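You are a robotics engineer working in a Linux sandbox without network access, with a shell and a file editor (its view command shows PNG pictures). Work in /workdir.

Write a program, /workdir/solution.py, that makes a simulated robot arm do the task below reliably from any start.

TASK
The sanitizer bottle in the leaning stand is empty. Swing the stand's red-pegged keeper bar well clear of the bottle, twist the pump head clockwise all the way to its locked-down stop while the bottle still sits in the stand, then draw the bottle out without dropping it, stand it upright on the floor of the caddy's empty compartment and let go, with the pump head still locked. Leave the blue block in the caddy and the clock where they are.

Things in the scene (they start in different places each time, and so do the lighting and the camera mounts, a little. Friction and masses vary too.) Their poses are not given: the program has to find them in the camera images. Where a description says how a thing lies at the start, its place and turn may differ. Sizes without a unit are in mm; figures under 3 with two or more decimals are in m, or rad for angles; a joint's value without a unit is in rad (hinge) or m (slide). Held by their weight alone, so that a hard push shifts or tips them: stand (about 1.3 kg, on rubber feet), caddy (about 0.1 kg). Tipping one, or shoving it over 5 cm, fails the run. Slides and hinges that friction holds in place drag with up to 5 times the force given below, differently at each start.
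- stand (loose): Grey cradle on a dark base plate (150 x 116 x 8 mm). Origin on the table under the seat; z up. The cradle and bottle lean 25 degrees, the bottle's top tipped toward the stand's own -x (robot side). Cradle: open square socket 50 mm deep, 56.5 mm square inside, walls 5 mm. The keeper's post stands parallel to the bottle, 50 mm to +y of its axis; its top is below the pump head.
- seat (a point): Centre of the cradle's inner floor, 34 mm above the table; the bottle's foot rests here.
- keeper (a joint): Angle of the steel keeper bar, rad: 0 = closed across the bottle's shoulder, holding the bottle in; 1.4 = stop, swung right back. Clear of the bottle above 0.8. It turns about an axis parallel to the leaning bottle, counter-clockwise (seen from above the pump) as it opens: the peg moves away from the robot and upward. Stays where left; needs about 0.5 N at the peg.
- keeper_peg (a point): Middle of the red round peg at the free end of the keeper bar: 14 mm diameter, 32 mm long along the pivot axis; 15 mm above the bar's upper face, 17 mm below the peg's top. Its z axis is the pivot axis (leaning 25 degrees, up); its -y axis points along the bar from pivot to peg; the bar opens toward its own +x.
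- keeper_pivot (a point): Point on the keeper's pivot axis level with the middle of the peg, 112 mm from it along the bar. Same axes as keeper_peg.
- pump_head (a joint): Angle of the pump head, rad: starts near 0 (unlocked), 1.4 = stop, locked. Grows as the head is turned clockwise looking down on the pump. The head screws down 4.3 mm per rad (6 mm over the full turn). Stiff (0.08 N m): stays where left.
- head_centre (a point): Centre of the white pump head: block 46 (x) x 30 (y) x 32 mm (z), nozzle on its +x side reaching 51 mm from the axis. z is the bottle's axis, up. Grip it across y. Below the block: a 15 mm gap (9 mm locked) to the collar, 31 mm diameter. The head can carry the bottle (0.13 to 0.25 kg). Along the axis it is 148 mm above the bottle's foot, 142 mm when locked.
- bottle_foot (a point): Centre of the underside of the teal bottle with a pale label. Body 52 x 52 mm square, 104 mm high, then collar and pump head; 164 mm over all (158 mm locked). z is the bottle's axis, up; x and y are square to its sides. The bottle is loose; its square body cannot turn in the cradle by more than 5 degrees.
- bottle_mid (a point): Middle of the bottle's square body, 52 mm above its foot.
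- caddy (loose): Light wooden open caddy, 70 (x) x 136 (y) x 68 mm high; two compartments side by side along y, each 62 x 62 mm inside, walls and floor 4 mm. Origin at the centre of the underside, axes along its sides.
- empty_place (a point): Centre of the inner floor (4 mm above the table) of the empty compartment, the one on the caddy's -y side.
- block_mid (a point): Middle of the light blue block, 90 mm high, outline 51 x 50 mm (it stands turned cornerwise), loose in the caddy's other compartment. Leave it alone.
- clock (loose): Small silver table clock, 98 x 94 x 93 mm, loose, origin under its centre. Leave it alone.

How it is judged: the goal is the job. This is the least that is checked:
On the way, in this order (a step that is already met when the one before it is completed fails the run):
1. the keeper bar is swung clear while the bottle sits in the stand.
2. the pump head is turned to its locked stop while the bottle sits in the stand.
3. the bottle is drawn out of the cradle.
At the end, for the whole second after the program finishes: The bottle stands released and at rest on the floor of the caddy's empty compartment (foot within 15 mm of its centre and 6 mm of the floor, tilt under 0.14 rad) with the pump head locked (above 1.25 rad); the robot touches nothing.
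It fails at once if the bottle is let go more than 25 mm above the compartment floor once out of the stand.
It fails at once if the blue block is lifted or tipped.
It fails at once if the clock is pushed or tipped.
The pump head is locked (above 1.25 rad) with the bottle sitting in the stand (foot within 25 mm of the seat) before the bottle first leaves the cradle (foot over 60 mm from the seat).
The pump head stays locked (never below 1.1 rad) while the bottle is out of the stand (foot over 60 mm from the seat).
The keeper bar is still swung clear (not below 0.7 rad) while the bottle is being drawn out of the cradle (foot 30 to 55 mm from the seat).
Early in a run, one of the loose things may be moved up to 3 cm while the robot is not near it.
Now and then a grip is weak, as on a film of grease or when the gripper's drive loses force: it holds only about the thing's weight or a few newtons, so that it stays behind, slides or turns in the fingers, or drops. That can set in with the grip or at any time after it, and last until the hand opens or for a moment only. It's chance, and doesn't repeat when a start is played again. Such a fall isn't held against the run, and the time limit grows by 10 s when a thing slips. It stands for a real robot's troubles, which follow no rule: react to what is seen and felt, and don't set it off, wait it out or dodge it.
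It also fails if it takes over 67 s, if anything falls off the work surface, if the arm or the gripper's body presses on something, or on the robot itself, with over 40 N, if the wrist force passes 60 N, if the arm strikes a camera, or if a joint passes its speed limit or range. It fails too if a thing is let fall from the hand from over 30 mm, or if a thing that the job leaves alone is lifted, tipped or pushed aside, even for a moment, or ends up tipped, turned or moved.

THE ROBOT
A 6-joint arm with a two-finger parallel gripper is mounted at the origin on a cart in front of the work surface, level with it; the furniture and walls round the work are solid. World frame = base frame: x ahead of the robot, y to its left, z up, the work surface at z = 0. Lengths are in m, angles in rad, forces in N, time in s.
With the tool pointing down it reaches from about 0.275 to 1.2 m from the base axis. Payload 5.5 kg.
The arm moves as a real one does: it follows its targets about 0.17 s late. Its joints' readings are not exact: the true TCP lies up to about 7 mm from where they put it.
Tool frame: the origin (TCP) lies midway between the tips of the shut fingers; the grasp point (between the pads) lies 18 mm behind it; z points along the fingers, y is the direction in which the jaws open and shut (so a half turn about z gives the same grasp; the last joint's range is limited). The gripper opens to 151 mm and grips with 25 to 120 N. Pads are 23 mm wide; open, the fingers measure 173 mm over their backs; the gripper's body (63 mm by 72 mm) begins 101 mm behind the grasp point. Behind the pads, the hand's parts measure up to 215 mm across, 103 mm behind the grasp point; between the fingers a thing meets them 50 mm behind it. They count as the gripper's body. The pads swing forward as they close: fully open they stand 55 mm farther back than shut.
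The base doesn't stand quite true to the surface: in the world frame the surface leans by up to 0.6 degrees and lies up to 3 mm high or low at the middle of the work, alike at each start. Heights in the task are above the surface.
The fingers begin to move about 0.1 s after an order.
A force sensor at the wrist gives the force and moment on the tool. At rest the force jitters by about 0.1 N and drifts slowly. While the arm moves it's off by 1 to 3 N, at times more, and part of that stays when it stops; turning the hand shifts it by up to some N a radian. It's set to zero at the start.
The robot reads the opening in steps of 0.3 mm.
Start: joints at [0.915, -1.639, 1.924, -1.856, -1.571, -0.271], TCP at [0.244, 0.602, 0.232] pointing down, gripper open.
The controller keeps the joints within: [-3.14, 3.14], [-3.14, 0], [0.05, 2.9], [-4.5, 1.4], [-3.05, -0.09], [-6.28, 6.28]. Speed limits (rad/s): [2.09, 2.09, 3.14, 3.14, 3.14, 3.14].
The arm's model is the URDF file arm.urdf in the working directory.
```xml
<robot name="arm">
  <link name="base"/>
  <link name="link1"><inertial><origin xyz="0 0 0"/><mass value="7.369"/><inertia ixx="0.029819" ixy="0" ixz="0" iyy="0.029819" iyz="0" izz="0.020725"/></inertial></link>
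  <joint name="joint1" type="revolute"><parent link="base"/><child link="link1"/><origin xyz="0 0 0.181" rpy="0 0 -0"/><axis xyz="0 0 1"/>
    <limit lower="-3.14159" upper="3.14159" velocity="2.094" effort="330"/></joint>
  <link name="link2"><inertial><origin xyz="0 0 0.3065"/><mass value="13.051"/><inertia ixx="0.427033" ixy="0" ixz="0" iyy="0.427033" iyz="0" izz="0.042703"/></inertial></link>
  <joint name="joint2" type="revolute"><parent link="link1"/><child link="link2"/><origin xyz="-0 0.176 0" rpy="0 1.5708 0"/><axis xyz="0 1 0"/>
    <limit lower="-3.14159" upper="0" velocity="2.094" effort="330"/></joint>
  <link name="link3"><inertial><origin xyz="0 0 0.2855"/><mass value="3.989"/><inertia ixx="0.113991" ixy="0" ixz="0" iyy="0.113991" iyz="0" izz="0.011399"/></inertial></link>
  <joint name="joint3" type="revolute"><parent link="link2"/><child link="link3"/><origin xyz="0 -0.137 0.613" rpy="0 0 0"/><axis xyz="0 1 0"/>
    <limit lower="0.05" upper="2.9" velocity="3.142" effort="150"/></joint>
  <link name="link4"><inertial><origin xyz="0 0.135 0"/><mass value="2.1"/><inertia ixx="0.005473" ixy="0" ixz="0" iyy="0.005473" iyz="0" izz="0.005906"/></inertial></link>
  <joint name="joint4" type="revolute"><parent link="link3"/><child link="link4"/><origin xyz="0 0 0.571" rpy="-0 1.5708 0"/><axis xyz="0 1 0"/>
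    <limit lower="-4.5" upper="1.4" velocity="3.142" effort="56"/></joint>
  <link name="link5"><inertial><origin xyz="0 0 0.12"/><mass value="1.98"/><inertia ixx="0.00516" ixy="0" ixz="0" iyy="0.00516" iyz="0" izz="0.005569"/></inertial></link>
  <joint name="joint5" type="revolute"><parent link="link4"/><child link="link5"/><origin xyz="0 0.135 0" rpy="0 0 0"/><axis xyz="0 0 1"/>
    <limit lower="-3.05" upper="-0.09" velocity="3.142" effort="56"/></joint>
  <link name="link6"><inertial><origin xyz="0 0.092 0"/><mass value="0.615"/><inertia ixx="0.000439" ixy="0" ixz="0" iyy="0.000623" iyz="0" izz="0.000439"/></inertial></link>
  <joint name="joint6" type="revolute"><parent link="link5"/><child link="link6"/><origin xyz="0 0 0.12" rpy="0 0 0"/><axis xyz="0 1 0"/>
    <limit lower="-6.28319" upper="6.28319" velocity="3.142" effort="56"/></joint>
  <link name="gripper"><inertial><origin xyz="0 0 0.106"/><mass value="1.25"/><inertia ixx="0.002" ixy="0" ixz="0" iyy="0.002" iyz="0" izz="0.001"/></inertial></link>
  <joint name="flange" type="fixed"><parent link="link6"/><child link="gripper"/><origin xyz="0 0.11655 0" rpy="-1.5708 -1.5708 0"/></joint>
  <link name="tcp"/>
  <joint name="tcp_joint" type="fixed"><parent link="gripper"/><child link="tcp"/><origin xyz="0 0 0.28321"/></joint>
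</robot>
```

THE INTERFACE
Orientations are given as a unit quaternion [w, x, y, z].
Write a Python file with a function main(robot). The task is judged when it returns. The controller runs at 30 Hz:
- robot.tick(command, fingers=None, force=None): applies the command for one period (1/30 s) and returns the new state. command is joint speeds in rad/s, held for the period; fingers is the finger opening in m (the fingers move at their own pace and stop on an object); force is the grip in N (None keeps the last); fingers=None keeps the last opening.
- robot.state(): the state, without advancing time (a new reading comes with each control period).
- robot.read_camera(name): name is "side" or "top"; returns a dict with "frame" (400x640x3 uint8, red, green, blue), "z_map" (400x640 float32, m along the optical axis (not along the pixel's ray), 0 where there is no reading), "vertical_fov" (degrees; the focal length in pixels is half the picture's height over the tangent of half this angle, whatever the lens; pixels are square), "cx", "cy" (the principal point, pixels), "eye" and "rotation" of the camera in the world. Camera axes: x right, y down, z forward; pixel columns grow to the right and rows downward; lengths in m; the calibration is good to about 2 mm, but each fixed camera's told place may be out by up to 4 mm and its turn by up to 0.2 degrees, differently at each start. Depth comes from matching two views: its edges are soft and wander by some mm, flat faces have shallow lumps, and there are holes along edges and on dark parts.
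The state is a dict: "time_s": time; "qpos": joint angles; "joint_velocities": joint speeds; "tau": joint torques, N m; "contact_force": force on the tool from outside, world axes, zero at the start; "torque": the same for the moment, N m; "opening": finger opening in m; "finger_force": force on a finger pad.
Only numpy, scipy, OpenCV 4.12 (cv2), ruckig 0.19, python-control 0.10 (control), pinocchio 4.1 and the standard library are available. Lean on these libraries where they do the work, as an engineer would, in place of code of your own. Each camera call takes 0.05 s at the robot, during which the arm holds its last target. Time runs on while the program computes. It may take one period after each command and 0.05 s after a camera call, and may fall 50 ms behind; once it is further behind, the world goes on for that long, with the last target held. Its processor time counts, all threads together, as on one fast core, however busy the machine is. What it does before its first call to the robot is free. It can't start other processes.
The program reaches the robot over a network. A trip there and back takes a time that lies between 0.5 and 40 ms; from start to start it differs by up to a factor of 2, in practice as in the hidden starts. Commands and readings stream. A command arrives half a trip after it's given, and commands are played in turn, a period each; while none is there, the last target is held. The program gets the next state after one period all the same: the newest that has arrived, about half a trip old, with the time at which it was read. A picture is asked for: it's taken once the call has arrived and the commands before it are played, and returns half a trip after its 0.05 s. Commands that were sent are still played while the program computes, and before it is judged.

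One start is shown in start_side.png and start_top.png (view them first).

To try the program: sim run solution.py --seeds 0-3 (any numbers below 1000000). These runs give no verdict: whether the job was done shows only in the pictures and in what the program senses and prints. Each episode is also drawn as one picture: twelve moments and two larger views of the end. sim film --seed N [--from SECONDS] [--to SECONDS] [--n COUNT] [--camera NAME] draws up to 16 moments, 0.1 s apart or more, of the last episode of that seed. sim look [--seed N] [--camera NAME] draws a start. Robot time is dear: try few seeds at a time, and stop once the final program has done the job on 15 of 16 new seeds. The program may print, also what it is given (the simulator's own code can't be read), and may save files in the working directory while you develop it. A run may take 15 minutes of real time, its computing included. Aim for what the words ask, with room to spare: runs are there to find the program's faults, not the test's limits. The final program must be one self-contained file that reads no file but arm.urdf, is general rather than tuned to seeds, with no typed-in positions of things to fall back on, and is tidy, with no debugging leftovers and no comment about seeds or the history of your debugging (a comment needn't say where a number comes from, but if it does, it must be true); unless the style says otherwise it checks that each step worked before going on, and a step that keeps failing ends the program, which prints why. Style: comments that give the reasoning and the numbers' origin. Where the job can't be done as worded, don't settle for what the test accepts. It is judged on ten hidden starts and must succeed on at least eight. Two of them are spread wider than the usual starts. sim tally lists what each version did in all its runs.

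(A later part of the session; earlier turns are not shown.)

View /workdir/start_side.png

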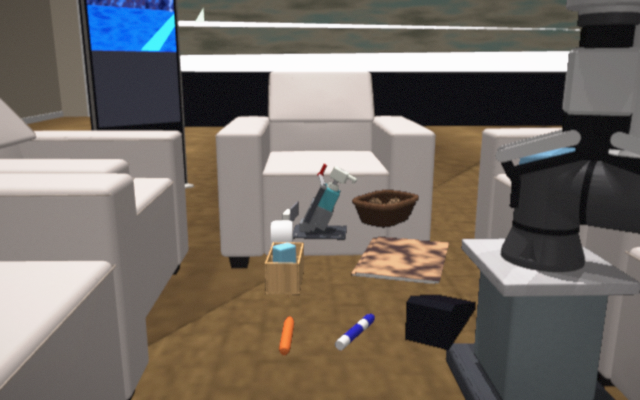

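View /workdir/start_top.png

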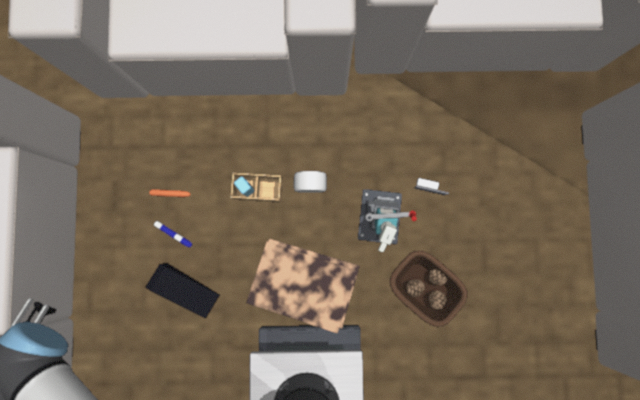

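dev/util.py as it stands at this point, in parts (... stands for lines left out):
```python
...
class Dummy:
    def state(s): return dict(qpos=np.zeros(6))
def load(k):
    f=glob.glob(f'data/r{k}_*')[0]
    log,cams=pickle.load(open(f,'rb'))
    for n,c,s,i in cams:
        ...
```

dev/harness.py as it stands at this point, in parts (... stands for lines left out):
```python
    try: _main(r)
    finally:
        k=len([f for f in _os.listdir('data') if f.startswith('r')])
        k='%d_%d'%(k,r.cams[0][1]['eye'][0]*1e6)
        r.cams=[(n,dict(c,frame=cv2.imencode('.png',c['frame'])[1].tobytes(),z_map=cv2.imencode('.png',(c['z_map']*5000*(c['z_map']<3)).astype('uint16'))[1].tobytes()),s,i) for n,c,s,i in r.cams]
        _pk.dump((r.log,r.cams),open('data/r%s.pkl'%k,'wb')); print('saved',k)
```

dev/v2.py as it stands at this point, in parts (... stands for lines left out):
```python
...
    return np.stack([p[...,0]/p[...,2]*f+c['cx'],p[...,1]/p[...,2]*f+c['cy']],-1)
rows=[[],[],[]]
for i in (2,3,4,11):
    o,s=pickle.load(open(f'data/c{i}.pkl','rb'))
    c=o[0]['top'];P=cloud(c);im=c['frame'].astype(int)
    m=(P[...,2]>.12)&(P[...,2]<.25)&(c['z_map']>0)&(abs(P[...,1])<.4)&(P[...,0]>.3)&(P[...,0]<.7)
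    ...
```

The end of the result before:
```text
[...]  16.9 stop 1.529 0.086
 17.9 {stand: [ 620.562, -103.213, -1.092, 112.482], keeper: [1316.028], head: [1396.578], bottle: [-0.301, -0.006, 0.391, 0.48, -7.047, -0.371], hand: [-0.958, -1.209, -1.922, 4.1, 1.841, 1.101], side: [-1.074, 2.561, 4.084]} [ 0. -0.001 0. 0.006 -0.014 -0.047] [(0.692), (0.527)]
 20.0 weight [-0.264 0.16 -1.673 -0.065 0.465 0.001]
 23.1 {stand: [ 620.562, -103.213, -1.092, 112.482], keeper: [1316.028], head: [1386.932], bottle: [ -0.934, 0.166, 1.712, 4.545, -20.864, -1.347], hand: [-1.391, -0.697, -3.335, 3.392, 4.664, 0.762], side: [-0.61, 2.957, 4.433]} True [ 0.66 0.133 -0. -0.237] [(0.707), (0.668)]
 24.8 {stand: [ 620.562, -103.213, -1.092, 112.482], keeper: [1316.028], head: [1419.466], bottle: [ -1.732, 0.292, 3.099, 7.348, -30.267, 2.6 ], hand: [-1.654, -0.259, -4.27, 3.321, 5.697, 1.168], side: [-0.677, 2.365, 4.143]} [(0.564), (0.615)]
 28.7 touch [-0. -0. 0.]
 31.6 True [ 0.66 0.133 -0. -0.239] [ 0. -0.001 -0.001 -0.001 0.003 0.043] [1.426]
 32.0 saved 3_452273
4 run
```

```bash
cd /workdir; ls pics; cat > dev/pf.py <<'E'
import sys;sys.path.insert(0,'.')
from solution import *
from util import *
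a=Arm(Dummy(),Scene())
cv2.imwrite('dev/f.png',np.vstack([forces(load(k)[0],a) for k in sys.argv[1:]]))
E
sed -i "s/glob.glob(f'data\/r{k}_\*')/glob.glob(f'data\/r{k}*')/" dev/util.py; python dev/pf.py 3_452126 5_436822; cp pics/$(ls pics | grep '_0.png' | tail -1) dev/z.png
```

View /workdir/dev/f.png

View /workdir/dev/z.png

```text
film_16_2.png
film_16_3.png
film_20_0.png
film_20_1.png
film_20_2.png
film_20_3.png
```

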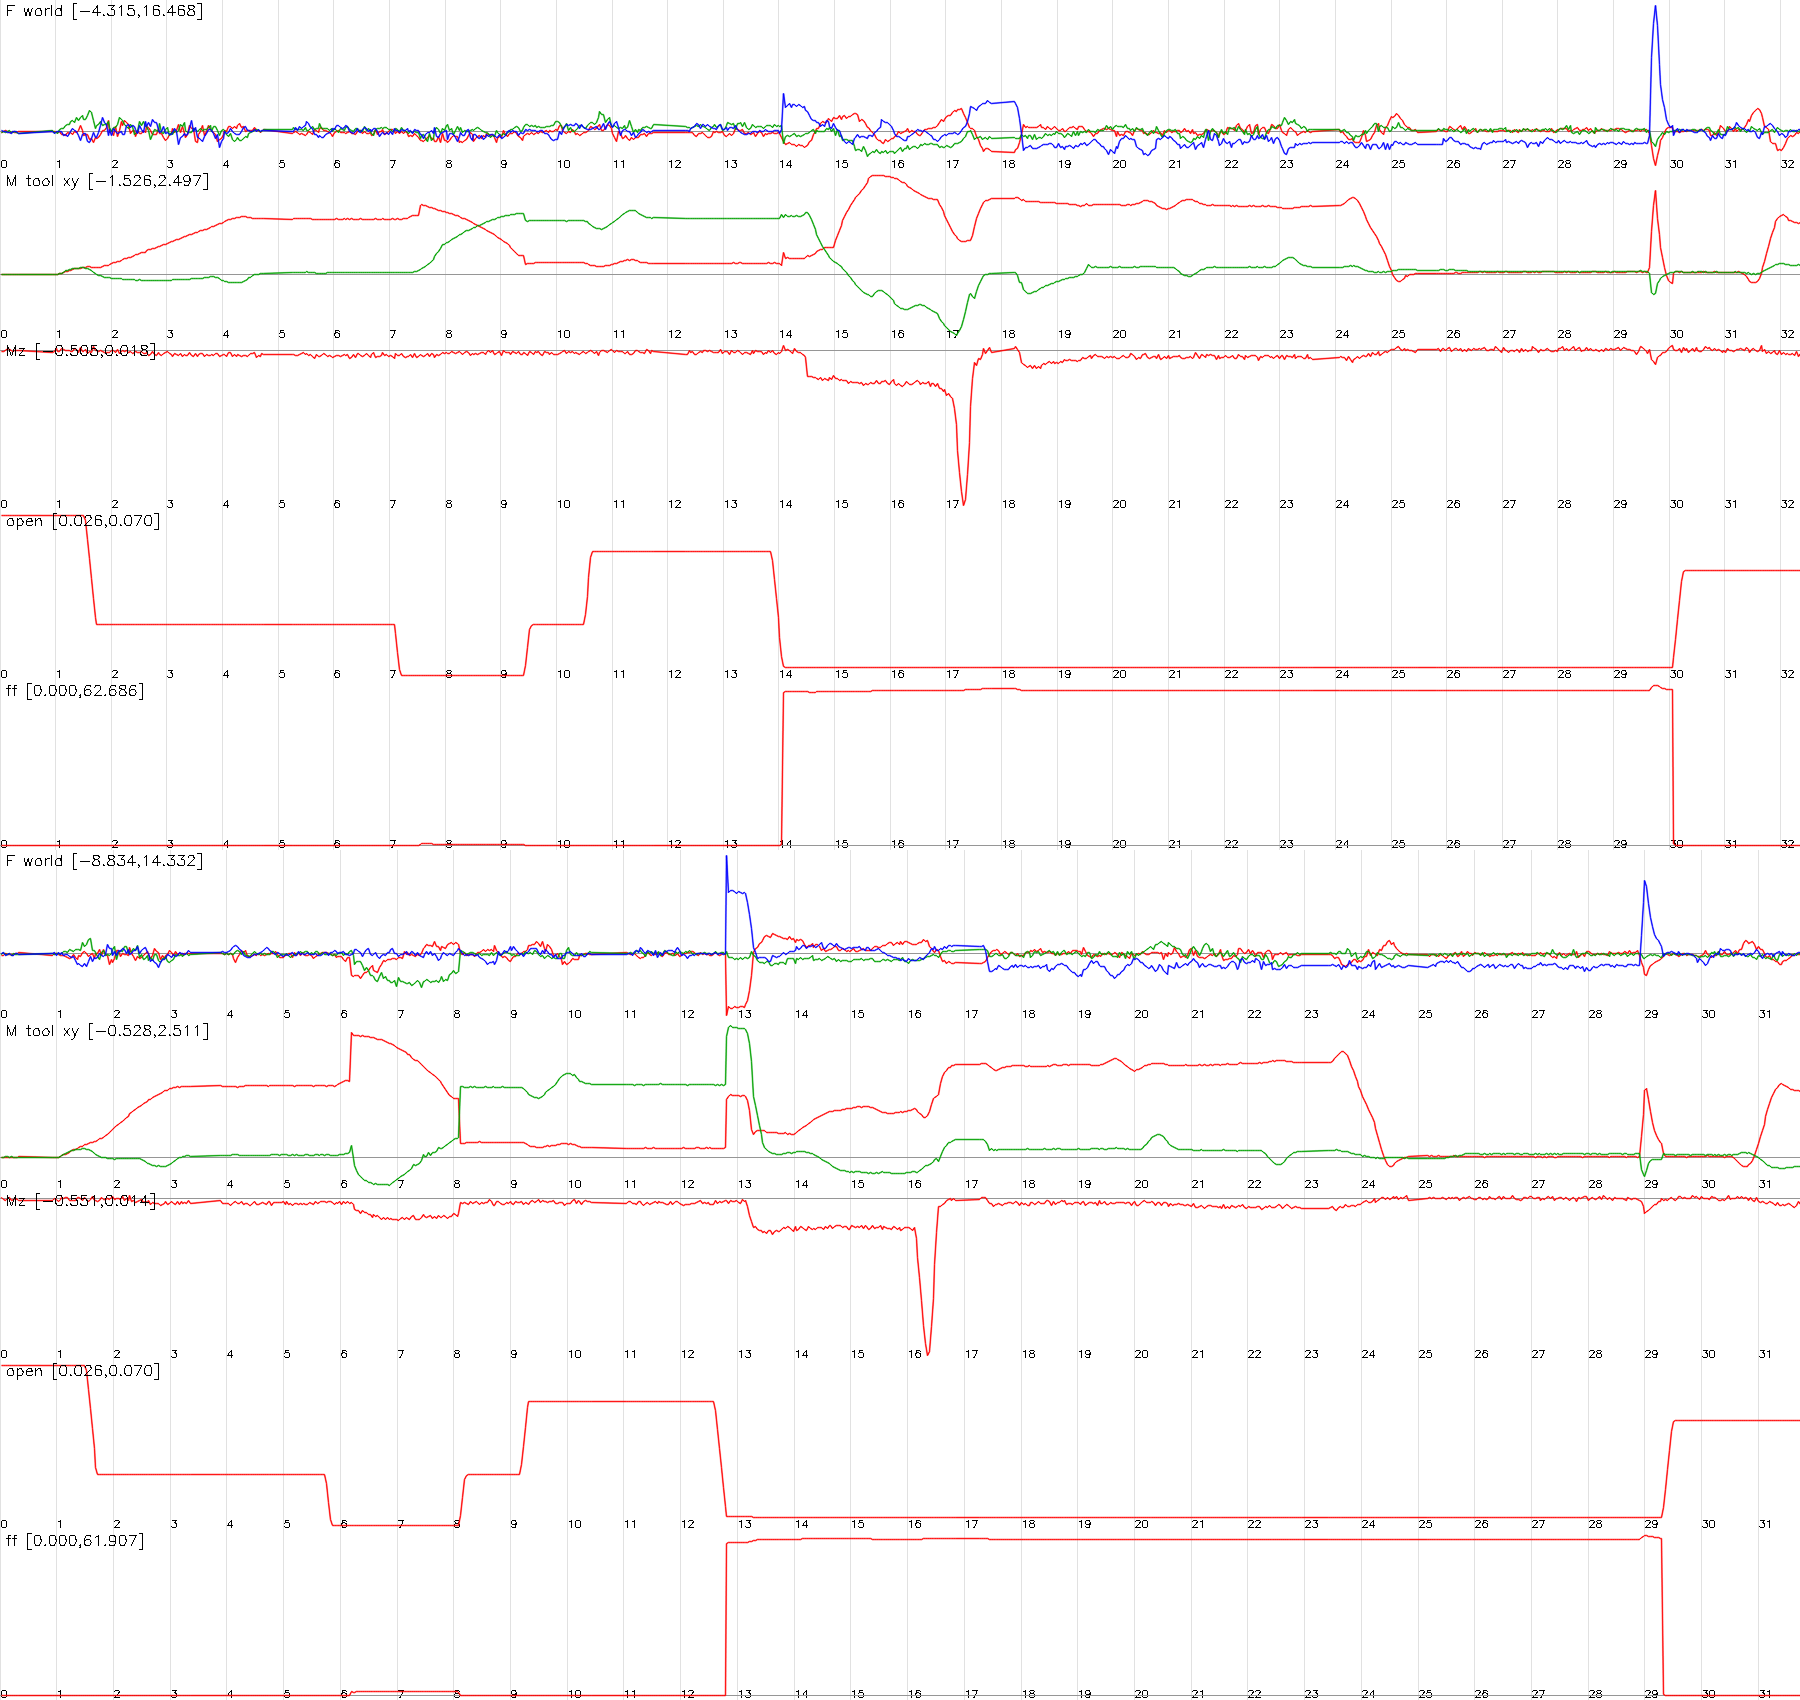

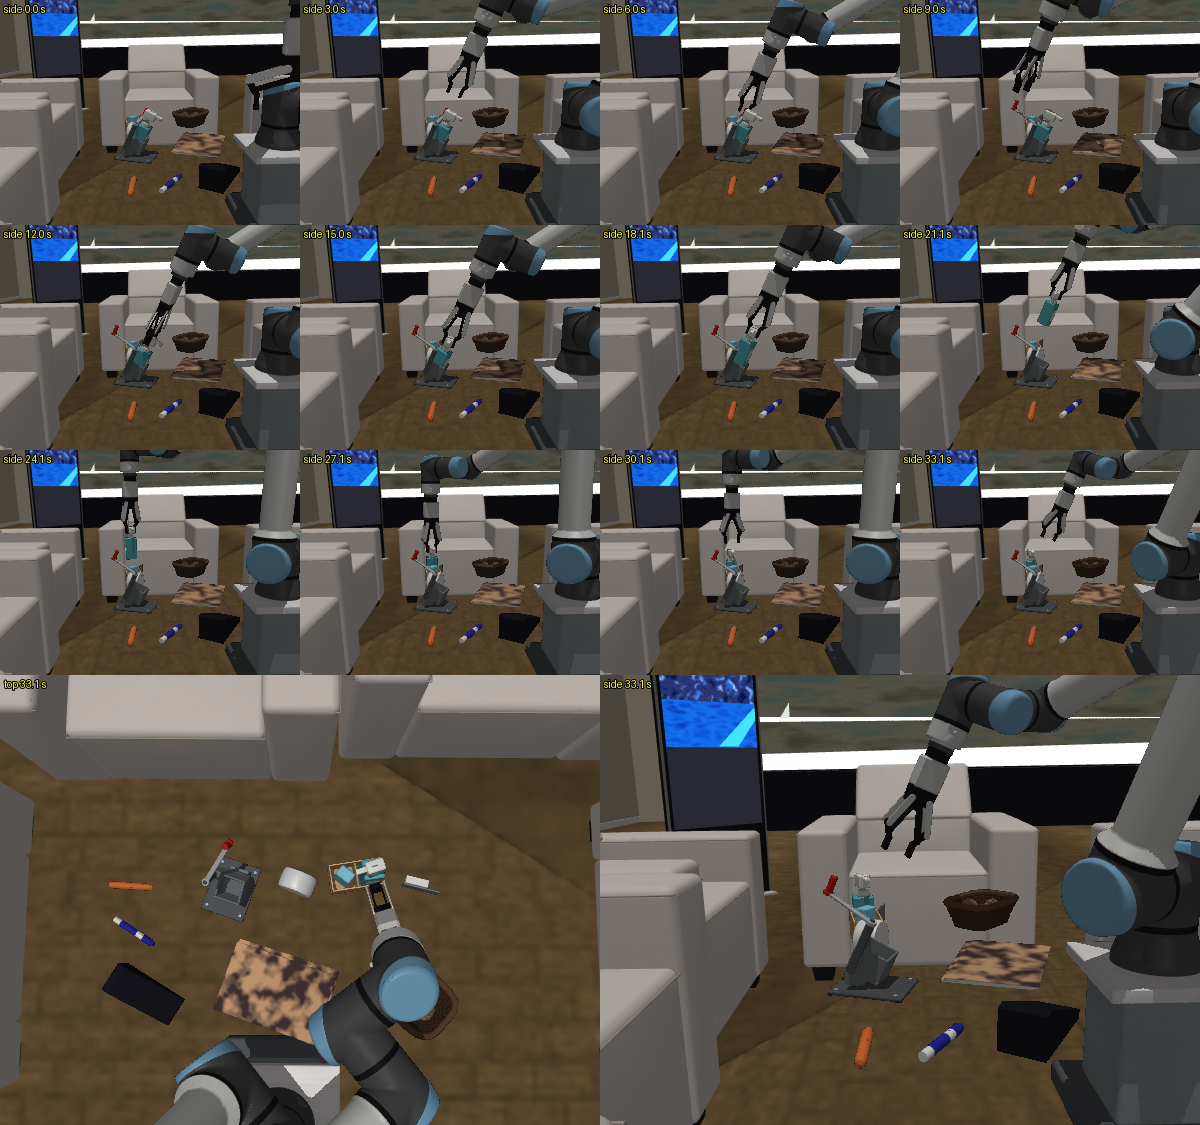

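```bash
cd /workdir; python - <<'E'
s=open('solution.py').read()
s=s[:s.index("# ---------------------------------------------------------------- the job")]
s=s.replace("from scipy.spatial.transform","from scipy.spatial.distance import cdist\nfrom scipy.spatial.transform")
s=s.replace("import functools\n","import copy\nimport functools\nimport itertools\n")
s=s.replace('''def head_on_body(angle):''','''def surface_points(parts, frames):
    return np.concatenate([apply(frames[part.frame], part.edge_points) for part in parts])


def inside(parts, frames, points, margin):
    """Which points lie in the parts, once these are grown by the margin."""
    return np.any([(apply(inverse(frames[part.frame]), points) @ part.normals.T < part.offsets + margin).all(1)
                   for part in parts], axis=0)


def head_on_body(angle):''')
s=s.replace("Unlocked, its nozzle points to the stand's -x.\"\"\"\n    return pose((0, 0, 0.148 - 0.0043 * angle)","Unlocked, its nozzle points to the stand's -x.\"\"\"\n    return pose((0, 0, 0.148 - PITCH * angle)")
s=s.replace("BAR = 0.112\n","PITCH = 0.0043\nBAR = 0.112\n")
a=s.index("    def track_stand(");b=s.index("    def find_caddy(")
s=s[:a]+'''    def track_stand(self, views):
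        """Update the stand with the bottle in it, and the hand near it."""
        top, side = views
        # It may have been moved by 3 cm, which is 11 pixels.
        guesses = [self.x["stand"] + (0, 0, 0, a) for a in (0, -0.06, 0.06, -0.12, 0.12, -0.2, 0.2)]
        if self.search_stand(top, STAND_PARTS + BODY_PARTS, guesses, 12, HAND_PARTS + HEAD_PARTS) < 0.3:
            raise Setback("the stand is not to be seen")
        self.find_keeper(views)
        self.fit(views, STAND_PARTS + KEEPER_PARTS + BOTTLE_PARTS + HAND_PARTS,
                 stand=(0.005, 0.005, MM, 0.05), keeper=0.1, head=0.03, side=MM, hand=0.002,
                 bottle=(MM, MM, 0.3 * MM, 0.01, 0.01, 0.02))

    def teal_points(self, views):
        """Points on the bottle's body, from both cameras."""
        clouds = []
        for view in views:
            r, g, b = np.moveaxis(view.rgb, 2, 0)
            # Teal has about as much green as blue; the block and the arm's caps are paler or bluer.
            mask = (g > 1.45 * r) & (g > r + 15) & (b < 1.16 * g) & (b > 0.85 * g)
            mask = cv2.erode(mask.astype(np.uint8), np.ones((2, 2), np.uint8)) > 0
            clouds.append(view.points(mask) - (self.x["side"] if view.name == "side" else 0))
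        points = np.concatenate(clouds)
        block = apply(self.empty_place(), (0, 0.066, 0))
        on_block = (np.linalg.norm(points[:, :2] - block[:2], axis=1) < 0.034) & (points[:, 2] < block[2] + 0.097)
        return points[~on_block & (points[:, 2] > -0.02) & (np.linalg.norm(points, axis=1) < 1.2)]

    def bottle_score(self, views, teal):
        """How well the bottle's believed pose explains the pictures, 0 to 1: its edges, and where teal is."""
        screens = STAND_PARTS + KEEPER_PARTS + HAND_PARTS
        edges = [self.match(view, BOTTLE_PARTS, screens) for view in views]
        if len(teal) < 10 or not any(edges):
            return 0.0
        covered = inside(BODY_PARTS, self.frames(), teal, 0.006).mean()
        return covered * sum(edges) / np.count_nonzero(edges)

    def best_bottle(self, views, teal, guesses, **spreads):
        """Fit the bottle from the best few (anchor, head angle) guesses and keep the best result."""
        trials = []
        for anchor, angle in guesses:
            trial = copy.copy(self)
            trial.anchor, trial.x = anchor, {**self.x, "bottle": np.zeros(6), "head": np.array([angle])}
            trials.append((inside(BODY_PARTS, trial.frames(), teal, 0.01).sum(), trial))
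        most = max(count for count, _ in trials)
        trials = [trial for count, trial in trials if count >= 0.85 * most]
        trials.sort(key=lambda trial: -sum(trial.match(view, BOTTLE_PARTS, pixels=2) for view in views))
        for trial in trials[:5]:
            trial.fit(views, BOTTLE_PARTS, (3, 2.5, 2, 1.5, 1.2, 1, 0.8), **spreads)
        score, best = max(((trial.bottle_score(views, teal), trial) for trial in trials[:5]), key=lambda t: t[0])
        self.anchor, self.x = best.anchor, best.x
        return score

    def track_grip(self, views):
        """Update the hand and how the bottle hangs in it. Flat pads let it move only in their plane."""
        teal = self.teal_points(views)
        free = dict(hand=0.002, side=MM, bottle=(0.002, 0.3 * MM, 0.002, 0.005, 0.03, 0.01))
        self.hold(HAND)
        self.fit(views, BOTTLE_PARTS + HAND_PARTS, **free)
        if self.bottle_score(views, teal) < WELL_SEEN:
            pivot = lift(-GRASP)
            guesses = [(pivot @ pose((x, 0, z), (0, a, 0)) @ inverse(pivot) @ self.anchor, self.x["head"][0])
                       for x in (-0.008, 0, 0.008) for z in np.arange(-0.007, 0.03, 0.007)
                       for a in np.arange(-0.6, 0.61, 0.1)]
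            self.best_bottle(views, teal, guesses, bottle=(0.005, 0.005, 0.005, 0.05, 0.05, 0.05))
            self.fit(views, BOTTLE_PARTS + HAND_PARTS, **free)
        return self.bottle_score(views, teal)

    def find_seated_bottle(self, views):
        """Whether the bottle sits in the cradle; if so, its pose and its head's angle are updated."""
        self.hold(CRADLE, self.frames()[CRADLE])
        guesses = [(lift(z), angle) for z in (0, 0.012, 0.024) for angle in np.linspace(0, STOP, 8)]
        return self.best_bottle(views, self.teal_points(views), guesses, head=0.1,
                                bottle=(MM, MM, 0.005, 0.03, 0.03, 0.04)) > SEEN

    def find_placed_bottle(self, views):
        """Whether the bottle stands in the empty compartment; if so, its pose is updated."""
        self.hold(None)
        guesses = [(self.empty_place() @ turn(k * np.pi / 2), STOP) for k in range(4)]
        if self.best_bottle(views, self.teal_points(views), guesses, head=0.1,
                            bottle=(0.004, 0.004, 0.003, 0.04, 0.04, 0.06)) < SEEN:
            return False
        foot = inverse(self.empty_place()) @ self.frames()[BODY]
        return np.hypot(*foot[:2, 3]) < 0.012 and abs(foot[2, 3]) < 0.006 and foot[2, 2] > np.cos(0.1)

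    def find_fallen_bottle(self, views):
        """Whether the bottle is to be seen anywhere, upright or not; if so, its pose is updated."""
        self.hold(None)
        teal = self.teal_points(views)
        if len(teal) < 30:
            return False
        teal = teal[np.linalg.norm(teal - np.median(teal, axis=0), axis=1) < 0.09]
        if len(teal) < 30:
            return False
        # Each camera sees only the near faces, so the middle is taken from the points' extent.
        long = np.linalg.svd(teal - teal.mean(0), full_matrices=False)[2][0]
        level = unit(long * (1, 1, 0))
        guesses = []
        for axis in (long, -long, level, -level, np.array([0, 0, 1.0])):
            across = unit(np.cross((0, 0, 1), axis) + (1e-6, 0, 0))
            for roll in np.arange(16) * np.pi / 8:
                T = np.eye(4)
                T[:3, :3] = np.c_[across, np.cross(axis, across), axis] @ turn(roll)[:3, :3]
                low, high = np.percentile(teal @ T[:3, :3], (2, 98), axis=0)
                facing = np.sign(T[:3, :3].T @ (0, 0.3, 1))
                half = np.array([0.026, 0.026, 0.052])
                whole = high - low > 1.6 * half
                middle = np.where(whole, (low + high) / 2, np.where(facing > 0, high - half, low + half))
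                T[:3, 3] = T[:3, :3] @ (middle - (0, 0, 0.052))
                guesses.append((T, STOP))
        return self.best_bottle(views, teal, guesses, head=0.05, bottle=(0.01, 0.01, 0.01, 0.2, 0.2, 0.2)) > SEEN

'''+s[b:]
a=s.index("    def find_head_angle(");b=s.index("    def find_hand(")
s=s[:a]+s[b:]
s=s.replace("GRASP = 0.018\n","GRASP = 0.018\nSEEN, WELL_SEEN = 0.35, 0.5  # Bottle scores; a right pose scores 0.55 to 0.75 (measured).\n")
s=s.replace('''# ---------------------------------------------------------------- the arm
''','''class Heights:
    """The top camera's depth as a height map, for keeping the hand and wrist off other things."""

    CELL, REACH = 0.004, 1.3

    def __init__(self, points):
        size = round(2 * self.REACH / self.CELL)
        self.map = np.zeros((size, size), np.float32)
        np.maximum.at(self.map, self.cells(points), points[:, 2])
        # Grown by 4 mm for the depth's soft edges, and by the wrist housings' 65 mm radius (measured).
        self.wide = cv2.dilate(self.map, np.ones((33, 33), np.uint8))
        self.map = cv2.dilate(self.map, np.ones((3, 3), np.uint8))

    def cells(self, points):
        return tuple(((points[:, :2] + self.REACH) / self.CELL).astype(int).clip(0, len(self.map) - 1).T)

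    def clear(self, points):
        return (points[:, 2] > self.map[self.cells(points)] + 0.003).all()

    def clear_of_joints(self, centres):
        return (centres[:, 2] > self.wide[self.cells(centres)] + 0.07).all()


# ---------------------------------------------------------------- the arm
''')
s=s.replace('''    def step(self, q, **grip):''','''    def skeleton(self, q):
        """Points along the base and upper arm, the forearm, the wrist and the hand."""
        tcp = self.fk(q)
        joints = [np.zeros(3)] + [T.translation.copy() for T in list(self.data.oMi)[1:]]
        elbow = apply(self.data.oMi[2].homogeneous, (0, 0, 0.613))

        def chain(*corners):
            return np.concatenate([np.linspace(a, b, 12) for a, b in zip(corners, corners[1:])])

        return (chain(*joints[:3], elbow), chain(*joints[3:5]), chain(*joints[4:], apply(tcp, (0, 0, -0.29))),
                chain(apply(tcp, (0, 0, -0.29)), tcp[:3, 3]))

    def rehearse(self, start, goal, q, heights):
        """The joints at the end of a straight move, or None if it is out of reach or not clear."""
        change = gap(start, goal)
        for s in np.linspace(0, 1, 13)[1:]:
            try:
                last, q = q, self.ik(nudge(start, s * change), q)
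            except Failure:
                return None
            upper, fore, wrist, hand = self.skeleton(q)
            # The limits are sums of the links' radii (measured); a jump in the joints is a singularity.
            if (np.abs(q - last).max() > 0.7 or cdist(upper, np.r_[wrist, hand]).min() < 0.16
                    or cdist(fore, hand).min() < 0.12 or not heights.clear_of_joints(np.r_[fore, wrist])):
                return None
        return q

    def step(self, q, **grip):''')
s+='''# ---------------------------------------------------------------- the job

DOWN = pose(rotvec=(np.pi, 0, 0))
GRIP = 60.0
TRIES = 5
KEEPER_CLEAR = 1.1  # Well past the 0.8 at which the bar just clears the bottle.
HOVER = 0.11  # The foot's height over the compartment's floor when it is 20 mm above the block.


class Job:
    def __init__(self, robot):
        self.scene = Scene()
        self.arm = Arm(robot, self.scene)
        self.home = self.arm.hand()
        self.drag = 0.4  # The head's friction, N m: the worst case until it has been felt.
        self.width = 0.0  # The opening at which the fingers closed on the bottle.
        self.seated = None  # The hand's pose at which the bottle is seated, until it has left the cradle.
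        self.planned = None  # The hand's pose over the compartment, if one was chosen with the grip.
        self.deadline = 67.0

    def run(self):
        arm, scene = self.arm, self.scene
        views = arm.look()
        scene.find_stand(views)
        if not scene.find_caddy(views[0]):
            raise Failure("the caddy is not to be seen")
        for attempt in range(TRIES):
            try:
                if attempt and self.regroup():
                    break
                if scene.holder == CRADLE:
                    if scene.x["keeper"][0] < KEEPER_CLEAR:
                        self.open_keeper()
                    self.grip_seated_head()
                    self.lock_head()
                    self.draw_out()
                elif scene.holder is None:
                    self.pick_up()
                self.carry()
                self.set_down()
                if scene.find_placed_bottle(self.let_go()):
                    break
                raise Setback("the bottle does not stand in the compartment")
            except Setback as why:
                print(f"Setback: {why}")
        else:
            raise Failure(f"{TRIES} tries have not done the job")
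        if scene.x["head"][0] < 1.25:
            raise Failure("the bottle is in the caddy, but its head does not look locked")
        print("Done: the bottle stands in the caddy with its head locked.")

    # ---- poses of the hand

    def at_peg(self, angle, above):
        """Astride the peg, jaws along its travel, fingertips just below the peg's middle."""
        peg = self.scene.frames()[CRADLE] @ pose(PIVOT, (0, 0, angle)) @ pose((0, -BAR, above - 0.005))
        return closest_turn([peg @ turn(a) @ DOWN for a in (np.pi / 2, -np.pi / 2)], self.arm.hand())

    def at_head(self, above):
        """On the head's axis, jaws across it, pads over its height but short of the collar."""
        head = self.scene.frames()[HEAD] @ lift(above - GRASP + 0.002)
        return closest_turn([head @ turn(a) @ DOWN for a in (0, np.pi)], self.arm.hand())

    def body_in_hand(self):
        frames = self.scene.frames()
        return inverse(frames[HAND]) @ frames[BODY]

    def over_place(self, height):
        """Holding the bottle upright and square to the compartment, this high above its floor."""
        spot, grip = self.scene.empty_place() @ lift(height), inverse(self.body_in_hand())
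        near = self.arm.hand() if self.planned is None else self.planned
        return closest_turn([spot @ turn(k * np.pi / 2) @ grip for k in range(4)], near)

    # ---- gripping

    def reach_in(self, goal, what):
        """The last few cm to a thing, slow enough to stop gently if the fingers land on it."""
        self.arm.tare()
        if not self.arm.move(goal, 0.05, self.arm.pushed(4)):
            raise Setback(f"the fingers bumped into something on their way to the {what}")

    def close_on(self, width):
        """Grip the bottle where it is this wide."""
        arm, scene = self.arm, self.scene
        arm.wait(LAG + 0.15)
        arm.tare()
        arm.wait(0.6, fingers=0.0, force=GRIP)
        self.width = arm.state["opening"]
        if abs(self.width - width) > 0.005:
            raise Setback(f"the fingers closed to {self.width / MM:.0f} mm, not {width / MM:.0f}")
        if arm.state["finger_force"] < GRIP / 2:
            raise Setback("the grip is weak")
        scene.tool = arm.fk(arm.q)
        scene.hold(HAND)

    def lost(self):
        return self.arm.state["opening"] < self.width - 0.008

    def haul(self, goal, speed, stop=None, **options):
        """Move with the bottle in hand; returns False if stop() cut the move short."""
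        done = self.arm.move(goal, speed, lambda: self.lost() or bool(stop and stop()), **options)
        if self.lost():
            raise Setback("the bottle slipped out of the fingers")
        return done

    def look_at_grip(self):
        views = self.arm.look()
        if self.lost():
            raise Setback("the bottle slipped out of the fingers")
        if self.scene.track_grip(views) < SEEN:
            raise Setback("the bottle in the hand cannot be made out")
        return views

    def let_go(self):
        """Open, back away to where the hand hides nothing from the top camera, and look."""
        arm = self.arm
        arm.wait(0.4, fingers=max(self.width, 0.03) + 0.022)
        self.scene.hold(None)
        self.seated = self.planned = None
        arm.move(arm.hand() @ lift(-0.06), 0.15)
        aside = np.array([-0.05, 0, 0.03, 0, -0.4, 0]) if arm.hand()[2, 2] < -np.cos(0.25) else np.eye(6)[2] * 0.03
        arm.move(nudge(arm.hand(), aside), 0.25)
        return arm.look()

    # ---- the steps

    def open_keeper(self):
        """Swing the bar with the peg caged loosely between the fingers, so that nothing binds."""
        arm, scene = self.arm, self.scene
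        arm.wait(fingers=0.04, force=25)
        arm.move(self.at_peg(scene.x["keeper"][0], 0.09), 0.5, arch=0.06)
        views = arm.look()
        scene.find_hand(views)
        scene.track_stand(views)
        start, pivot = scene.x["keeper"][0], scene.frames()[KEEPER]
        astride = self.at_peg(start, 0)
        arm.move(astride @ lift(-0.04), 0.15)
        self.reach_in(astride, "peg")
        arm.wait(0.2, fingers=0.026)
        # The peg trails by its 6 mm of play, 0.05 rad, so it ends just short of its stop.
        # It drags with 2.5 N at most; much more means that the stand is being pushed.
        arm.follow(lambda s: pivot @ turn(s * (STOP - 0.03 - start)) @ inverse(pivot) @ astride, 0.08, arm.pushed(7))
        arm.wait(0.3, fingers=0.04)
        arm.move(arm.hand() @ lift(-0.06), 0.15)

    def grip_seated_head(self):
        arm, scene = self.arm, self.scene
        arm.wait(fingers=0.06)
        arm.move(self.at_head(0.06), 0.25)
        views = arm.look()
        scene.track_stand(views)
        scene.find_caddy(views[0])
        if scene.x["keeper"][0] < KEEPER_CLEAR:
            raise Setback(f"the keeper is open by only {scene.x['keeper'][0]:.2f} rad")
        arm.move(self.at_head(0.045), 0.1)
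        self.reach_in(self.at_head(0), "pump head")
        self.close_on(0.030)
        # The pads have centred the head and squared it up.
        scene.anchor = closest_turn([lift(-GRASP + 0.002) @ turn(a) @ DOWN for a in (0, np.pi)], scene.anchor)
        self.seated = arm.hand()

    def lock_head(self):
        """Screw the head down until its stop is felt, yielding sideways so as not to tip the stand."""
        arm, scene = self.arm, self.scene
        start, frames = arm.hand(), scene.frames()
        # The turn is counted from the cradle, so it includes the body's 0.09 rad of play in it.
        first = scene.x["head"][0] - pin.log3(frames[CRADLE][:3, :3].T @ frames[BODY][:3, :3])[2]
        angle, speed, yielded, felt = first, 0.0, np.zeros(3), []

        def resistance():
            return -arm.load()[3:] @ start[:3, 2]

        def screw(change):
            nonlocal angle, yielded
            angle, yielded = angle + change, yielded + arm.give()
            down = PITCH * (min(angle, STOP) - min(first, STOP))
            arm.step(arm.ik(pose(yielded) @ start @ pose((0, 0, down), (0, 0, angle - first)), arm.q))
            self.seated = arm.hand()

        while resistance() < self.drag + 0.15:
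            if abs(arm.state["opening"] - self.width) > 0.003:
                raise Setback("the head is turning in the fingers")
            if angle > STOP + 0.3:
                raise Setback("the head's stop was not felt")
            # Slow near the stop: the arm runs on for its lag, here 0.03 rad.
            speed = min(speed + 3 * DT, np.clip(3 * (STOP + 0.05 - angle), 0.15, 0.9))
            screw(speed * DT)
            if first + 0.3 < angle < STOP - 0.1:
                felt.append(resistance())
            elif len(felt) > 5:
                self.drag = np.percentile(felt, 80)
        reached = angle
        # Turning back 0.12 rad only centres the body in its play: the head's friction holds it locked.
        for _ in range(10):
            screw(-0.012)
        if reached < STOP:
            raise Setback(f"the head stuck at {reached:.2f} rad")
        scene.x["head"][0] = STOP
        scene.fit(arm.look(), STAND_PARTS + KEEPER_PARTS + BOTTLE_PARTS + HAND_PARTS, hand=0.002, side=MM,
                  stand=(0.003, 0.003, MM, 0.05), keeper=0.05, bottle=(0.002, 0.3 * MM, 0.002, 0.005, 0.03, 0.01))
        frames = scene.frames()
        # Had the stand turned instead of the head, a locked bottle would not be square in the cradle.
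        if pin.log3(frames[CRADLE][:3, :3].T @ frames[BODY][:3, :3])[2] > 0.08:
            raise Setback("the head has not turned all the way")
        if scene.x["keeper"][0] < KEEPER_CLEAR:
            raise Setback("the keeper has swung back")

    def draw_out(self):
        """Draw the bottle along the 50 mm deep cradle's axis, checking half way that it comes along."""
        arm, scene = self.arm, self.scene
        axis = scene.frames()[CRADLE][:3, 2]
        before = self.body_in_hand()
        if not self.haul(pose(0.025 * axis) @ arm.hand(), 0.05, arm.pushed(12), soft=True):
            raise Setback("the bottle is jammed in the cradle")
        self.look_at_grip()
        if (self.body_in_hand() - before)[2, 3] > 0.005 or arm.state["finger_force"] < GRIP / 2:
            raise Setback("the bottle is sliding in the fingers")
        self.seated = None
        if not self.haul(pose(0.075 * axis) @ arm.hand(), 0.07, arm.pushed(12), soft=True):
            raise Setback("the bottle caught on the stand")

    def carry(self):
        """Bring the bottle next to the compartment, to where both cameras see it and the caddy."""
        arm, scene = self.arm, self.scene
        grip, goal = self.body_in_hand(), self.over_place(HOVER + 0.02)
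        if goal[2, 2] < -np.cos(0.4):  # An upright hand hides everything from above, so lean it back.
            goal = nudge(goal @ grip, np.array([-0.06, 0, 0, 0, -0.4, 0])) @ inverse(grip)
        # As low as is safe: over the block and the clock, and over the stand where the way crosses it.
        way = np.linspace((arm.hand() @ grip)[:3, 3], (goal @ grip)[:3, 3], 30)
        stand = surface_points(STAND_PARTS + KEEPER_PARTS, scene.frames())
        crossed = stand[cdist(stand[:, :2], way[:, :2]).min(1) < 0.055, 2]
        height = max(way[0, 2], way[-1, 2], crossed.max(initial=0) + 0.035)
        self.haul(lift(height - way[0, 2]) @ arm.hand(), 0.2)
        self.haul(lift(height - way[-1, 2]) @ goal, 0.25)
        scene.find_caddy(self.look_at_grip()[0])

    def set_down(self):
        """Line the bottle up over the compartment and lower it until the floor is felt."""
        arm, scene = self.arm, self.scene
        for _ in range(3):
            self.haul(self.over_place(HOVER), 0.15)
            self.look_at_grip()
            error = gap(arm.hand() @ self.body_in_hand(), self.over_place(HOVER) @ self.body_in_hand())
            if np.linalg.norm(error[:3]) < 0.006 and np.linalg.norm(error[3:]) < 0.05:
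                break
        arm.tare()
        # Contact builds up at some 15 N/mm (measured), so the rim and the floor are met slowly.
        rim = RIM - FLOOR
        for height, speed in ((rim + 0.008, 0.05), (rim - 0.006, 0.015), (0.007, 0.04), (-0.008, 0.01)):
            free = self.haul(self.over_place(height), speed, lambda: arm.load()[2] > (2 if speed < 0.02 else 3))
            if not free:
                break
        foot = inverse(scene.empty_place()) @ arm.hand() @ self.body_in_hand()
        if free or foot[2, 3] > 0.006:
            # The bottle may be on the rim, or on the floor after sliding in the fingers.
            self.look_at_grip()
            foot = inverse(scene.empty_place()) @ scene.frames()[BODY]
            if abs(foot[2, 3]) > 0.006:
                raise Setback(f"the bottle stopped {foot[2, 3] / MM:.0f} mm above the compartment's floor")
        arm.wait(LAG)

    # ---- after a setback

    def regroup(self):
        """Get into a safe state and find out where the bottle is; returns True if it is in its place."""
        arm, scene = self.arm, self.scene
        if scene.holder == HAND and self.lost():
            self.deadline = 77.0
        elif scene.holder == HAND and self.seated is None:
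            # Out of the stand it must not be let go: lift it clear for another try.
            foot = (arm.hand() @ self.body_in_hand())[2, 3]
            self.haul(lift(max(HOVER - foot, 0)) @ arm.hand(), 0.06)
            return False
        elif scene.holder == HAND:
            arm.tare()
            arm.move(self.seated, 0.02, lambda: arm.load()[2] > 3)
        views = self.let_go()
        scene.find_caddy(views[0])
        if scene.find_placed_bottle(views):
            return True
        if arm.state["time_s"] > self.deadline - 14:
            raise Failure("there is no time left for another try")
        if scene.find_seated_bottle(views):
            scene.track_stand(views)
        else:
            scene.hold(None)
        return False

    def pick_up(self):
        """Fetch a bottle that has come to rest somewhere other than the cradle or its place."""
        arm, scene = self.arm, self.scene
        # From its start pose the arm hides none of the work surface.
        arm.move(lift(max(0.3 - arm.hand()[2, 3], 0)) @ arm.hand(), 0.3)
        arm.move(lift(0.08) @ self.home, 0.6)
        views = arm.look()
        scene.find_caddy(views[0])
        if not scene.find_fallen_bottle(views):
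            raise Setback("the bottle is not to be seen")
        points = views[0].points(views[0].z > 0)
        points = points[points[:, 2] > 0]
        others = ~inside(BOTTLE_PARTS, scene.frames(), points, 0.01)
        others &= cdist(points, np.concatenate(arm.skeleton(arm.q))[::3]).min(1) > 0.13
        grasp, width, raised, self.planned = self.plan_pick(Heights(points[others]))
        arm.wait(fingers=width + 0.022)
        arm.move(lift(0.1) @ grasp @ lift(-0.06), 0.6)
        arm.move(grasp @ lift(-0.06), 0.2)
        scene.find_hand(arm.look())
        self.reach_in(grasp, "bottle")
        self.close_on(width)
        self.haul(raised, 0.15)

    def plan_pick(self, heights):
        """A grip that is clear both where the bottle is and in the caddy.

        Returns the hand's pose, the width gripped, and the poses after lifting and over the compartment.
        """
        arm, scene = self.arm, self.scene
        frames = scene.frames()
        # The head along its axis suits a standing bottle. A lying one is taken by the top 30 mm of its
        # body, which stay above the rim, with the hand leaning towards the head.
        options = [(frames[HEAD] @ lift(-GRASP + 0.002) @ DOWN, 0.030)]
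        options += [(frames[BODY] @ lift(0.088) @ turn(k * np.pi / 2) @ pose(rotvec=(0, lean, 0))
                     @ lift(-0.014) @ DOWN, 0.052) for lean in (1.0, 1.2, 0.8) for k in range(4)]
        ghost = copy.copy(scene)
        ghost.x = {**scene.x, "hand": np.zeros(6)}

        def hand_clear(hand, width):
            ghost.tool, ghost.opening = hand, width + 0.022
            return heights.clear(surface_points(HAND_PARTS, ghost.frames()))

        start = arm.hand()
        for option, width in options:
            plans = []
            for grasp in (option, option @ turn(np.pi)):
                if grasp[2, 2] > -0.55 or not all(hand_clear(grasp @ lift(-d), width) for d in (0, 0.02, 0.05)):
                    continue
                above = lift(0.1) @ grasp @ lift(-0.06)
                raised = lift(0.2 - frames[BODY][2, 3]) @ grasp  # High enough to turn it upright.
                q = arm.q
                for a, b in itertools.pairwise((start, above, grasp, raised)):
                    q = None if q is None else arm.rehearse(a, b, q, heights)
                if q is None:
                    continue
                for k in range(4):
                    final = scene.empty_place() @ turn(k * np.pi / 2) @ inverse(frames[BODY]) @ grasp
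                    over = arm.rehearse(raised, lift(0.2) @ final, q, heights) if hand_clear(final, width) else None
                    if over is not None and arm.rehearse(lift(0.2) @ final, final, over, heights) is not None:
                        plans.append((np.abs(q - arm.q).max() + np.abs(over - q).max(), grasp, raised, final))
            if plans:
                _, grasp, raised, final = min(plans, key=lambda plan: plan[0])
                return grasp, width, raised, final
        raise Failure("the bottle lies where it cannot be picked up without touching something else")


def main(robot):
    try:
        Job(robot).run()
    except Failure as why:
        print(f"Gave up: {why}")
'''
open('solution.py','w').write(s)
s=open('dev/harness.py').read()
s=s.replace("def main(robot):","""def _wrap(cls,name,extra=None):
    f=getattr(cls,name)
    def g(self,*a,**k):
        global STAGE
        if cls is Job: STAGE=(name,self.arm.state['time_s'])
        r=f(self,*a,**k)
        if extra: print(name,*extra(self,r))
        return r
    setattr(cls,name,g)
STAGE=('',0)
for _n in 'open_keeper grip_seated_head draw_out carry let_go regroup pick_up'.split(): _wrap(Job,_n)
_wrap(Job,'lock_head',lambda s,r:('drag %.2f'%s.drag,'keeper',s.scene.x['keeper'],s.scene.x['stand'],gap(np.eye(4),inverse(s.scene.frames()[CRADLE])@s.scene.frames()[BODY])))
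_wrap(Job,'set_down',lambda s,r:(gap(s.scene.empty_place(),s.arm.hand()@s.body_in_hand())[:3]*1000,s.scene.caddy))
_wrap(Job,'plan_pick',lambda s,r:(r[0][:3,2:].T.ravel(),r[1],r[3][:3,2]))
_wrap(Scene,'find_stand',lambda s,r:(s.x['stand'],s.x['keeper'],s.x['head']))
_wrap(Scene,'track_grip',lambda s,r:(round(float(r),2),(inverse(s.frames()[HAND])@s.frames()[BODY])[:3,3]*1000))
_wrap(Scene,'best_bottle',lambda s,r:(round(float(r),2),s.frames()[BODY][:3,2:].T.ravel(),s.x['head']))
_wrap(Scene,'find_placed_bottle',lambda s,r:(r,gap(s.empty_place(),s.frames()[BODY])[:3]*1000))
def main(robot):""")
s=s.replace("k='%d_%d'%(k,r.cams[0][1]['eye'][0]*1e6)","k='%d_%d'%(k,r.cams[0][1]['eye'][0]*1e6)\n        ff=[l[3]['finger_force'] for l in r.log if 0.02<l[3]['opening']<.056 and l[3]['finger_force']>0.5]")
open('dev/harness.py','w').write(s)
E
cat > dev/t5.py <<'E'
import sys;sys.path.insert(0,'.')
import solution as lib,time
from solution import *
from util import *
np.set_printoptions(precision=3,suppress=True,linewidth=200)
ims=[]
for i in range(12):
    o,s=pickle.load(open(f'data/c{i}.pkl','rb'))
    V=[View(n,[a[n] for a in o[:2]]) for n in('top','side')]
    sc=Scene();sc.find_stand(V);sc.find_caddy(V[0]);h=sc.x['head']
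    teal=sc.teal_points(V);B=sc.frames()[BODY]
    print(i,len(teal),inside(BODY_PARTS,sc.frames(),teal,.006).mean().round(2),sc.bottle_score(V,teal).round(2),end=' ')
    t=time.process_time();print(sc.find_placed_bottle(V),round(time.process_time()-t,2),end=' ')
    t=time.process_time();print(sc.find_seated_bottle(V),h,sc.x['head'],gap(B,sc.frames()[BODY]),round(time.process_time()-t,2))
E
OMP_NUM_THREADS=1 python dev/t5.py
```

```text
0 205 0.87 0.53 False 0.15 True [0.154] [0.105] [ 0.     0.    -0.     0.011  0.004 -0.021] 0.23
1 675 0.95 0.59 False 0.14 True [0.03] [0.044] [ 0.001  0.001 -0.001 -0.005 -0.001  0.018] 0.24
2 585 0.98 0.66 False 0.15 True [0.115] [0.114] [ 0.001  0.001  0.001 -0.001 -0.005  0.018] 0.26
3 284 0.98 0.62 False 0.16 True [0.016] [0.016] [ 0.001  0.001 -0.002  0.01   0.001 -0.001] 0.23
4 647 0.99 0.65 False 0.15 True [0.165] [0.161] [ 0.001  0.001 -0.     0.009 -0.006 -0.006] 0.25
5 234 0.9 0.57 False 0.15 True [0.129] [0.122] [ 0.     0.001 -0.     0.003  0.002  0.001] 0.23
6 594 0.97 0.64 False 0.15 True [0.147] [0.115] [ 0.     0.001 -0.001  0.014 -0.    -0.012] 0.26
7 348 0.96 0.62 False 0.15 True [0.081] [0.092] [ 0.001  0.001 -0.001 -0.002 -0.011  0.016] 0.25
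8 508 0.99 0.68 False 0.14 True [0.201] [0.229] [ 0.     0.001 -0.     0.004 -0.004 -0.002] 0.26
9 309 0.95 0.61 False 0.16 True [0.061] [0.078] [ 0.001  0.001 -0.002  0.015 -0.006 -0.005] 0.24
10 79 0.99 0.6 False 0.16 True [0.083] [0.131] [ 0.     0.001 -0.    -0.009 -0.     0.033] 0.27
11 673 0.97 0.64 False 0.17 True [0.23] [0.26] [ 0.001  0.001  0.001  0.002 -0.004  0.016] 0.28
```

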